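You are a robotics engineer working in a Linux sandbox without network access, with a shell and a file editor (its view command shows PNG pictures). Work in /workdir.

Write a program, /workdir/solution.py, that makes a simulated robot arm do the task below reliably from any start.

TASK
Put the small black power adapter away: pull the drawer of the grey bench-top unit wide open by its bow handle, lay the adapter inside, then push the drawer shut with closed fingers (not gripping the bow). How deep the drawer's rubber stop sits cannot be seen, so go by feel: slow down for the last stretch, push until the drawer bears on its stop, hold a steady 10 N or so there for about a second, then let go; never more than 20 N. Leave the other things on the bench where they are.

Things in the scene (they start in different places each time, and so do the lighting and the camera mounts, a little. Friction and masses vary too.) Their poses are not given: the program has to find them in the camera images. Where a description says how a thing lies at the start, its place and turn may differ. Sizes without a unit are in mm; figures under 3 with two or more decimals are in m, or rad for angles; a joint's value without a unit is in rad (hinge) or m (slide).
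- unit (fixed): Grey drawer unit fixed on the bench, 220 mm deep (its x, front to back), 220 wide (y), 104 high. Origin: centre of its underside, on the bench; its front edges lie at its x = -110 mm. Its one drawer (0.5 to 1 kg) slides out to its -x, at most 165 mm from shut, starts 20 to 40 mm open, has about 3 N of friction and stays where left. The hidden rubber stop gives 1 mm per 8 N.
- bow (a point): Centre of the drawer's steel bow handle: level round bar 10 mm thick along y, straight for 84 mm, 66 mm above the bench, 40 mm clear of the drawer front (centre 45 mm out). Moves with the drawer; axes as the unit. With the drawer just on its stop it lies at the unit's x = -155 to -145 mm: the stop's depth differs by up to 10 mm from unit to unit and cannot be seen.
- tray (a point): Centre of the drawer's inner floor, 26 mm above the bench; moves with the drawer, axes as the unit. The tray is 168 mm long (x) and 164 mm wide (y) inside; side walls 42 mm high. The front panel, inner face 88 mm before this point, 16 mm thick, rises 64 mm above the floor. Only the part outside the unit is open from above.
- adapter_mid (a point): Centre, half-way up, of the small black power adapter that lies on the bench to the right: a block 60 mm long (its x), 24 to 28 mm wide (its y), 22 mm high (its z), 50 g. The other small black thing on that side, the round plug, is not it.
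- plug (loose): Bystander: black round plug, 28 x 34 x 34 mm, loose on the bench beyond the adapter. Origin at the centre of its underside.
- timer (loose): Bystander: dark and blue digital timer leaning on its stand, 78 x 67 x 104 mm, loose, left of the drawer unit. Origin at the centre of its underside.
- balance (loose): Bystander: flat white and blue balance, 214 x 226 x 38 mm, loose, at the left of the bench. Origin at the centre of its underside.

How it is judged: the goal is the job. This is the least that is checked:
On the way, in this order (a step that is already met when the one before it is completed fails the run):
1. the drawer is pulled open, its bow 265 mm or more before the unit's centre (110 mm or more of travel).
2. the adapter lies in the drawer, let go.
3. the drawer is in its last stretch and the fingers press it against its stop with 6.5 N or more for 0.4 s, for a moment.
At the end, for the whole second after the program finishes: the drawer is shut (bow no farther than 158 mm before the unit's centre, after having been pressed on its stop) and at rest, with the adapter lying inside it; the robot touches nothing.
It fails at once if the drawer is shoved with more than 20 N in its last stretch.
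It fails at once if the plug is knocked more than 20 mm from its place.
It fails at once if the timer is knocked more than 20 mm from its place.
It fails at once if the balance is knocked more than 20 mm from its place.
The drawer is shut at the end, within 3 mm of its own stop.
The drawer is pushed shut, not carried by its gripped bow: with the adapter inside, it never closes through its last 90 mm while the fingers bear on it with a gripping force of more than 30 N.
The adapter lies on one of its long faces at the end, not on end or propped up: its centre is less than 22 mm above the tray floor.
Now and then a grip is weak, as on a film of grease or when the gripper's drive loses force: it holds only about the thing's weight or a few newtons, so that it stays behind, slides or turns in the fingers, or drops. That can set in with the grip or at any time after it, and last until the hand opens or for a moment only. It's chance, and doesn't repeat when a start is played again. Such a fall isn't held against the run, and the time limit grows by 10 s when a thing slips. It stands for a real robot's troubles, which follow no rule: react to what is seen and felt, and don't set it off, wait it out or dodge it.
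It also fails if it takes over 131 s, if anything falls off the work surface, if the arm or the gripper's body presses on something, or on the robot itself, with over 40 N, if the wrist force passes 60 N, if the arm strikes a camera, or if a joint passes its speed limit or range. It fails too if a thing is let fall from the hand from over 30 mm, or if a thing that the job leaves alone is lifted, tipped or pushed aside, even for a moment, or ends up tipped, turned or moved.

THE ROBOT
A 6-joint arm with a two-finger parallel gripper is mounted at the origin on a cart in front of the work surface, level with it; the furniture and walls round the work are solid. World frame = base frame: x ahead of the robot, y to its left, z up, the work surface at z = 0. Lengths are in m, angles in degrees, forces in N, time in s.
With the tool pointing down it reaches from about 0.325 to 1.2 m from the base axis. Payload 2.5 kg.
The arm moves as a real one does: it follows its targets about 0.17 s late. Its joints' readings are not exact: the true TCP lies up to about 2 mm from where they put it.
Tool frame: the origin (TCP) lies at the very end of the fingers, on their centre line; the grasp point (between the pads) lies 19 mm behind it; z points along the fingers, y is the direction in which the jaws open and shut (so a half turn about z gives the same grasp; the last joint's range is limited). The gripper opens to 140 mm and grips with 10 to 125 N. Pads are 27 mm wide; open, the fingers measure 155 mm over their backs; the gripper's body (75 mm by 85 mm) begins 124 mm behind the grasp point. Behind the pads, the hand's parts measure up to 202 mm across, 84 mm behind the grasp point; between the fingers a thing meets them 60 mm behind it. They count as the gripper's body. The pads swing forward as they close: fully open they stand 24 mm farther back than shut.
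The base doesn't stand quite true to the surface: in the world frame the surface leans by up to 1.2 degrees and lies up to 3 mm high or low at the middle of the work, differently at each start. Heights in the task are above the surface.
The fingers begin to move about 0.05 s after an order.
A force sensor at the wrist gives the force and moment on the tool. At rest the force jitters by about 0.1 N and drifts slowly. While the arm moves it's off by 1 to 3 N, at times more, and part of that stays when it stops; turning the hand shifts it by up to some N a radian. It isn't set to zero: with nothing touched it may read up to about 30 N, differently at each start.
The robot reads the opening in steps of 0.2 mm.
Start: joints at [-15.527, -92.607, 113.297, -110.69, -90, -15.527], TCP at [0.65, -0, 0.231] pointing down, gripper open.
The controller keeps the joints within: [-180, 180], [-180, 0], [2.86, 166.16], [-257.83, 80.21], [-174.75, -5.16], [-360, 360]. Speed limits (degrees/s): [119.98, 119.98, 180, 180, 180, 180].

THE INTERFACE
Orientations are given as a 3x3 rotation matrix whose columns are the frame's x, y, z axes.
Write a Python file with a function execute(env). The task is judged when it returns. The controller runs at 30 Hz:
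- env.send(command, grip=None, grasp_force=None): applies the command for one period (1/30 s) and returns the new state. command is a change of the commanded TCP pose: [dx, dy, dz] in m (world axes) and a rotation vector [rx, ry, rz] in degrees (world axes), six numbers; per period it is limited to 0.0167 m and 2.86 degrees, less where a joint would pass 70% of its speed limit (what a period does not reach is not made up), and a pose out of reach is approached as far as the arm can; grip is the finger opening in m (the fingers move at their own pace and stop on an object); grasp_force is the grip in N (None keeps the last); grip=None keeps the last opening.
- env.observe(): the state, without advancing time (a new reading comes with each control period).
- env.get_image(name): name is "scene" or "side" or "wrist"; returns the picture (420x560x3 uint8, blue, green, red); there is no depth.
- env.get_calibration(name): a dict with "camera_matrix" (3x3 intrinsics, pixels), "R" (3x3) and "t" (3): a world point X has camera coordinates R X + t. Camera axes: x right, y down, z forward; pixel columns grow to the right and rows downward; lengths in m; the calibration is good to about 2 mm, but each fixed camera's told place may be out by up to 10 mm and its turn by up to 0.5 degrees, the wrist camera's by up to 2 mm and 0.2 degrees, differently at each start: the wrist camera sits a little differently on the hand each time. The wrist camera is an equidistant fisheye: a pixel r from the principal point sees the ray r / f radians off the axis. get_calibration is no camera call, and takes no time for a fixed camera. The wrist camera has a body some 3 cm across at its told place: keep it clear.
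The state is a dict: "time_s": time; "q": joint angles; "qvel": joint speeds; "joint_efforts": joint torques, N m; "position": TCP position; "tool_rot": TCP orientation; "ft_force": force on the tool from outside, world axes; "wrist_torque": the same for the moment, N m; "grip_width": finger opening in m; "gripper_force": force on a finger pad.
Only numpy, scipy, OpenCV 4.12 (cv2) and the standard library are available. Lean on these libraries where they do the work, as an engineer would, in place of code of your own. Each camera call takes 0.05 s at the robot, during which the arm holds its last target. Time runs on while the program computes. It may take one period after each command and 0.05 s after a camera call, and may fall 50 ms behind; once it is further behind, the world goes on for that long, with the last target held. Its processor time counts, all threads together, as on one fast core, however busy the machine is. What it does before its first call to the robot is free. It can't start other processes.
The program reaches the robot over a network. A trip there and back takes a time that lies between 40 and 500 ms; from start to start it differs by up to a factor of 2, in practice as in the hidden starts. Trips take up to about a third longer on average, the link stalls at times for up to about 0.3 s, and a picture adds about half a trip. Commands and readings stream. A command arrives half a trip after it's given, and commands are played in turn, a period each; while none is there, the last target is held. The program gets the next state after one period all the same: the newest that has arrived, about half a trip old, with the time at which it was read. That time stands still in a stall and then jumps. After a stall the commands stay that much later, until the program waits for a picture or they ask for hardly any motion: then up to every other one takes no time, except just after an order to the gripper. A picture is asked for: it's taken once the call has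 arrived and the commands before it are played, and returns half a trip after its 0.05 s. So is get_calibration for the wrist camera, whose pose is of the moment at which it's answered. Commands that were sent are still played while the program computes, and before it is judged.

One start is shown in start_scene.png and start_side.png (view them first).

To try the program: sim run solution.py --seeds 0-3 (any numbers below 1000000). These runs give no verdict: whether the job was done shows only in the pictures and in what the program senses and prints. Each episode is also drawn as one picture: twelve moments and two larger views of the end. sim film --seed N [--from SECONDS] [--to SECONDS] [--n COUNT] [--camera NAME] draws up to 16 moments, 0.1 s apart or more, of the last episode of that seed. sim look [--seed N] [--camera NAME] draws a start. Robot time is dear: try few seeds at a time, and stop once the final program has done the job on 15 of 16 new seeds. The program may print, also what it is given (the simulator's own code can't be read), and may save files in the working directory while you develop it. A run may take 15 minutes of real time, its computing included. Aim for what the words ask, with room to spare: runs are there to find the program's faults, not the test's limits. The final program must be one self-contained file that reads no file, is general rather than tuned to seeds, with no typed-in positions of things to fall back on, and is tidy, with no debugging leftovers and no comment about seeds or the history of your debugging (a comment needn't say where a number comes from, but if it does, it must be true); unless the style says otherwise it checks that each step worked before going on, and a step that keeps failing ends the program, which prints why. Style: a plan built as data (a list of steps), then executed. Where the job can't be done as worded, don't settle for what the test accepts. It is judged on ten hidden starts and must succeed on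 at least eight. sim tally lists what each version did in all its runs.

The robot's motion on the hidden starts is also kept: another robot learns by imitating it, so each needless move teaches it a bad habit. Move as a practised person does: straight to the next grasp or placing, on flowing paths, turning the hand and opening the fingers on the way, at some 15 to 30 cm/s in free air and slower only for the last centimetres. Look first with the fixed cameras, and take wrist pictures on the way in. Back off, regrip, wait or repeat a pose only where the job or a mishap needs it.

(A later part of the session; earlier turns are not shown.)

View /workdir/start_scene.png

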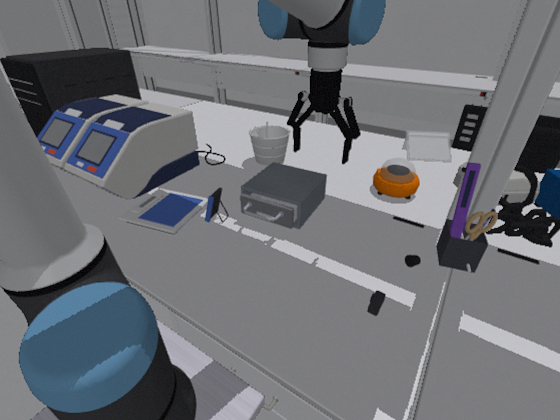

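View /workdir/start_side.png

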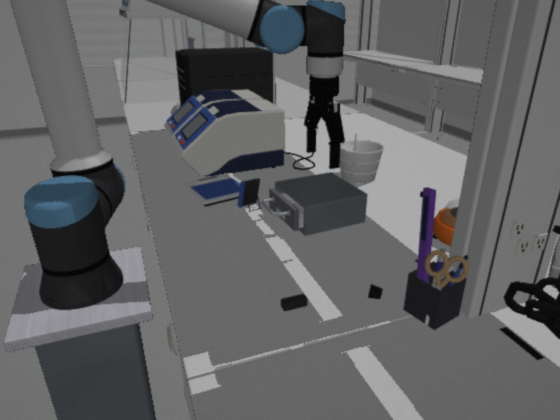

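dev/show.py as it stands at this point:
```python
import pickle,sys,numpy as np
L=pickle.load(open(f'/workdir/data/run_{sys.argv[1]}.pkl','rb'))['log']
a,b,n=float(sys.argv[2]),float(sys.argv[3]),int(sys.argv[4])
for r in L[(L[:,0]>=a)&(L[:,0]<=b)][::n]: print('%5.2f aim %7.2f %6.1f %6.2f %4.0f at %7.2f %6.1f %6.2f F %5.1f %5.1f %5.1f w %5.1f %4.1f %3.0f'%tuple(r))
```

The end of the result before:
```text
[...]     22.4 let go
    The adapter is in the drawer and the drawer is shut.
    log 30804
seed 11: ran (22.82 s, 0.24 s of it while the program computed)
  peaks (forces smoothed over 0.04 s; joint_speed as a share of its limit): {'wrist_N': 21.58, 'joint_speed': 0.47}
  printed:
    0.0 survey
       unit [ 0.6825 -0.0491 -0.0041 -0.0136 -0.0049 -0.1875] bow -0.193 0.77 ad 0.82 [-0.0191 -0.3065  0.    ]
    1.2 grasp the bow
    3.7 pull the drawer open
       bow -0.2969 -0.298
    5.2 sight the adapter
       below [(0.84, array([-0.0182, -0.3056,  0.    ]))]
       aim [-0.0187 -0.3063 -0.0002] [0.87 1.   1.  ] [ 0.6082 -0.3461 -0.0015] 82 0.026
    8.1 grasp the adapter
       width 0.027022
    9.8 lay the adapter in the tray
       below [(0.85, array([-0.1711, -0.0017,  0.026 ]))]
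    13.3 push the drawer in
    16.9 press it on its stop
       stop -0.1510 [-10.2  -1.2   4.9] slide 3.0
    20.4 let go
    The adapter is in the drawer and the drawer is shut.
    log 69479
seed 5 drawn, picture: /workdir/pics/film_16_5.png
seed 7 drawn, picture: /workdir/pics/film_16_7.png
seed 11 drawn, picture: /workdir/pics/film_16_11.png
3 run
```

```bash
cd /workdir; python3 dev/show.py 69479 3.3 5.5 5; python3 dev/show.py 69479 9.3 10.4 3;python3 dev/show.py 69479 12.2 13.5 2; python3 dev/show.py 69479 15 22 5
```

View /workdir/pics/film_16_5.png

```text
 3.31 aim -193.00   -0.0  53.00   90 at -192.99   -0.0  65.19 F   0.6   0.5  -0.4 w  33.9  0.0  -1
 3.47 aim -193.00   -0.0  53.00   90 at -193.12   -0.0  56.13 F   0.9   0.4   0.5 w  33.9  0.0  -1
 3.64 aim -193.00   -0.0  53.00   90 at -192.59   -0.1  53.76 F  -1.3   2.0  10.8 w   8.7 20.7  -1
 3.81 aim -194.25   -0.0  53.00   90 at -192.30   -0.1  53.70 F  -2.3   1.8  13.8 w   8.7 21.0  -1
 3.98 aim -207.56   -0.0  53.00   90 at -192.27   -0.1  53.66 F  -2.4   1.8  14.0 w   8.7 21.0  -1
 4.13 aim -231.92   -0.0  53.00   90 at -192.88   -0.1  53.79 F   4.4   2.0   7.5 w   8.7 20.5  -1
 4.31 aim -256.92   -0.0  53.00   90 at -202.63   -0.1  53.75 F   5.6   3.7   3.6 w   8.7 20.2  -1
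 4.47 aim -281.51   -0.0  53.00   90 at -222.46   -0.0  53.74 F   4.8   4.9   3.9 w   8.7 20.1  -1
 4.63 aim -296.27   -0.0  53.00   90 at -246.93    0.0  53.72 F   3.9   5.1   3.4 w   8.7 20.1  -1
 4.81 aim -298.00   -0.0  53.00   90 at -272.76    0.1  53.71 F   3.8   6.0   3.4 w   8.7 20.1  -1
 4.97 aim -298.00   -0.0  53.00   90 at -289.81    0.1  53.65 F   3.5   4.9   5.8 w   8.7 20.3  -1
 5.13 aim -298.00   -0.0  53.00   90 at -295.94    0.1  53.62 F   3.0   6.1   7.2 w   8.7 20.4  -1
 5.31 aim -298.00   -0.0  53.53   90 at -297.88   -0.0  52.99 F   0.6   0.4   0.1 w  33.9  0.0  -1
 5.47 aim -298.00   -0.0  63.29   90 at -298.05   -0.0  52.95 F   0.6   0.3   0.1 w  33.9  0.0  -1
 9.32 aim  -18.67 -306.3   5.77   82 at  -18.80 -306.3  22.38 F   0.4   0.8  -0.3 w  48.1  0.0  -1
 9.42 aim  -18.67 -306.3   5.77   82 at  -18.76 -306.4  15.64 F   0.8   0.5  -0.2 w  48.1  0.0  -1
 9.52 aim  -18.67 -306.3   5.77   82 at  -18.79 -306.3  10.36 F   0.8   0.5  -0.8 w  48.1  0.0  -1
 9.62 aim  -18.67 -306.3   5.77   82 at  -18.81 -306.3   7.19 F   0.4   0.4  -0.4 w  42.1  0.0  -1
 9.72 aim  -18.67 -306.3   5.77   82 at  -18.46 -306.5   6.51 F  -1.3   1.8   9.6 w  27.0 17.1  -1
 9.82 aim  -18.67 -306.3   5.95   82 at  -18.29 -306.6   6.40 F  -1.6   1.9  11.2 w  27.0 17.3  -1
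 9.92 aim  -18.67 -306.3   8.26   82 at  -18.16 -306.7   6.48 F  -2.0   2.0  11.9 w  27.0 17.3  -1
10.02 aim  -18.67 -306.3  16.06   82 at  -18.20 -306.7   6.46 F  -2.1   2.1  12.2 w  27.0 17.3  -1
10.12 aim  -18.67 -306.3  30.62   82 at  -18.22 -306.7   6.49 F  -0.9   1.4   8.8 w  27.0 17.1  -1
10.22 aim  -18.67 -306.3  52.00   80 at  -18.65 -306.4   6.93 F   0.7   0.3  -1.4 w  27.0 16.3  -1
10.32 aim  -19.44 -304.8  76.34   76 at  -18.97 -306.2  11.13 F   0.5   0.3  -1.4 w  27.0 16.3  -1
12.22 aim -172.93    0.0  39.57    0 at -171.67   -2.0  73.47 F  -0.2  -0.1  -0.9 w  27.0 16.2  -1
12.29 aim -172.93    0.0  36.91    0 at -172.43   -0.9  63.45 F  -0.2  -0.1  -1.0 w  27.0 16.2  -1
12.36 aim -172.93    0.0  34.59    0 at -172.83   -0.4  55.59 F  -0.9  -0.1  -0.5 w  27.0 16.2  -1
12.42 aim -172.93    0.0  32.92    0 at -172.96   -0.2  50.46 F  -0.2  -0.2  -1.0 w  27.0 16.2  -1
12.49 aim -172.93    0.0  32.18    0 at -173.07   -0.1  45.62 F  -0.3  -0.6  -0.5 w  27.0 16.2  -1
12.56 aim -172.93    0.0  32.00    0 at -173.05   -0.1  42.23 F  -0.5  -0.4  -0.3 w  27.0 16.2  -1
12.62 aim -172.93    0.0  32.00    0 at -173.00   -0.0  39.71 F  -0.2  -0.4  -0.4 w  27.0 16.2  -1
12.69 aim -172.93    0.0  32.00    0 at -173.05   -0.0  36.75 F   0.0  -0.4  -1.0 w  27.0 16.2  -1
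12.76 aim -172.93    0.0  32.00    0 at -173.08   -0.0  34.69 F  -0.2   0.0  -0.9 w  27.0 16.2  -1
12.81 aim -172.93    0.0  32.00    0 at -173.01   -0.0  33.68 F  -2.6  -0.2  11.7 w  27.0 17.5  -1
12.89 aim -172.93    0.0  32.00    0 at -172.04   -0.2  33.40 F  -3.2   0.5  20.8 w  27.0 18.3  -1
13.33 aim -172.93    0.0  32.18    0 at -172.96   -0.0  31.98 F  -0.1   0.1   0.1 w  48.1  0.0  -1
13.40 aim -172.93    0.0  33.25    0 at -172.98   -0.0  31.98 F  -0.0   0.1   0.0 w  48.1  0.0  -1
13.47 aim -172.93    0.0  36.44    0 at -172.94   -0.0  31.99 F  -0.2   0.2   0.1 w  48.1  0.0  -1
15.00 aim -324.35    0.0  53.31    0 at -322.13   -0.1  81.50 F  -0.6  -0.3  -0.4 w   0.0  0.0  -1
15.17 aim -323.55    0.0  53.00    0 at -323.98   -0.1  65.12 F  -0.4  -0.5  -0.2 w   0.0  0.0  -1
15.33 aim -318.41    0.0  53.00    0 at -324.46    0.0  55.69 F   0.0   0.1  -0.8 w   0.0  0.0  -1
15.50 aim -311.21    0.0  53.00    0 at -323.82    0.0  53.34 F  -0.5  -0.1  -0.0 w   0.0  0.0  -1
15.67 aim -294.39    0.0  53.00    0 at -320.00   -0.0  53.03 F  -0.3   0.2   0.4 w   0.0  0.0  -1
15.83 aim -269.59    0.0  53.00    0 at -313.50   -0.0  52.95 F  -1.8  -0.0  -0.3 w   0.0  0.2  -1
15.99 aim -244.59    0.0  53.00    0 at -300.97   -0.0  52.90 F  -4.3  -0.8   1.3 w   0.0  2.0  -1
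16.17 aim -219.59    0.0  53.00    0 at -277.92   -0.1  52.97 F  -4.4  -0.9   0.4 w   0.0  2.1  -1
16.33 aim -196.29    0.0  53.00    0 at -253.39   -0.1  52.95 F  -3.7  -1.7   0.7 w   0.0  2.1  -1
16.50 aim -185.46    0.0  53.00    0 at -228.39   -0.2  52.96 F  -5.1  -2.8   0.6 w   0.0  2.1  -1
16.67 aim -180.41   -0.0  53.00    0 at -204.67   -0.2  52.95 F  -4.3  -2.6   0.2 w   0.0  1.9  -1
16.82 aim -177.08   -0.0  53.00    0 at -190.79   -0.3  52.89 F  -3.2  -3.1   0.5 w   0.0  1.6  -1
16.98 aim -176.50   -0.0  53.01    0 at -183.27   -0.2  52.90 F  -3.1  -3.1   0.9 w   0.0  1.6  -1
17.16 aim -176.50   -0.0  53.02    0 at -178.70   -0.2  52.88 F  -2.8  -3.1   1.6 w   0.0  1.5  -1
17.33 aim -175.97   -0.1  53.03    0 at -177.03   -0.2  52.88 F  -3.1  -2.8   1.5 w   0.0  1.5  -1
17.50 aim -175.30   -0.1  53.05    0 at -176.83   -0.2  52.87 F  -3.3  -2.6   1.4 w   0.0  1.5  -1
17.67 aim -174.66   -0.1  53.06    0 at -176.42   -0.2  52.90 F  -3.1  -2.4   1.2 w   0.0  1.5  -1
17.83 aim -174.07   -0.2  53.08    0 at -175.81   -0.3  52.90 F  -3.1  -2.1   1.4 w   0.0  1.5  -1
18.00 aim -173.46   -0.2  53.09    0 at -175.17   -0.3  52.90 F  -3.1  -2.0   1.2 w   0.0  1.5  -1
18.16 aim -172.82   -0.2  53.10    0 at -174.64   -0.3  52.87 F  -3.2  -1.9   1.1 w   0.0  1.5  -1
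18.32 aim -172.25   -0.2  53.11    0 at -174.06   -0.3  52.89 F  -3.1  -1.6   0.9 w   0.0  1.5  -1
18.50 aim -171.62   -0.3  53.12    0 at -173.39   -0.3  52.91 F  -3.1  -1.5   0.9 w   0.0  1.5  -1
18.67 aim -171.06   -0.3  53.13    0 at -172.79   -0.3  52.91 F  -3.1  -1.2   0.8 w  -0.0  1.5  -1
18.83 aim -170.44   -0.3  53.14    0 at -172.18   -0.3  52.94 F  -3.2  -1.1   1.1 w  -0.0  1.5  -1
19.00 aim -169.86   -0.3  53.15    0 at -171.59   -0.3  52.93 F  -3.3  -1.1   0.8 w  -0.0  1.5  -1
19.17 aim -169.23   -0.3  53.16    0 at -171.01   -0.3  52.93 F  -3.3  -0.8   0.9 w  -0.0  1.5  -1
19.33 aim -168.75   -0.3  53.17    0 at -170.48   -0.4  52.89 F  -4.6  -0.9   1.8 w  -0.0  2.2  -1
19.50 aim -168.68   -0.3  53.19    0 at -170.06   -0.4  52.83 F  -7.4  -0.9   4.2 w  -0.0  3.7  -1
19.67 aim -168.58   -0.4  53.25    0 at -169.71   -0.3  52.78 F  -9.7  -1.0   6.3 w  -0.0  4.8  -1
19.83 aim -168.53   -0.4  53.32    0 at -169.55   -0.3  52.80 F -10.4  -1.1   6.7 w  -0.0  5.1  -1
20.00 aim -168.53   -0.4  53.40    0 at -169.49   -0.3  52.82 F -10.7  -1.1   6.5 w  -0.0  5.3  -1
20.16 aim -168.53   -0.4  53.47    0 at -169.48   -0.4  52.85 F -10.5  -1.0   5.8 w  -0.0  5.3  -1
20.32 aim -168.53   -0.4  53.54    0 at -169.53   -0.4  52.86 F -10.4  -1.1   5.2 w  -0.0  5.1  -1
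20.50 aim -169.77   -0.4  53.56    0 at -169.56   -0.4  52.91 F -10.1  -1.1   4.1 w  -0.0  5.0  -1
20.67 aim -181.91   -0.4  54.53    0 at -169.59   -0.4  52.95 F  -9.8  -1.2   3.4 w  -0.0  4.8  -1
20.82 aim -195.48   -0.4  72.17    0 at -170.25   -0.4  53.05 F  -3.6  -1.1  -1.3 w  -0.0  1.7  -1
20.99 aim -201.38   -0.4 100.67    0 at -177.68   -0.5  54.26 F   0.1  -0.2  -0.3 w  -0.0  0.0  -1
21.17 aim -203.37   -0.4 112.62    0 at -191.51   -0.4  66.68 F   0.3  -1.2   0.1 w  -0.0  0.0  -1
```

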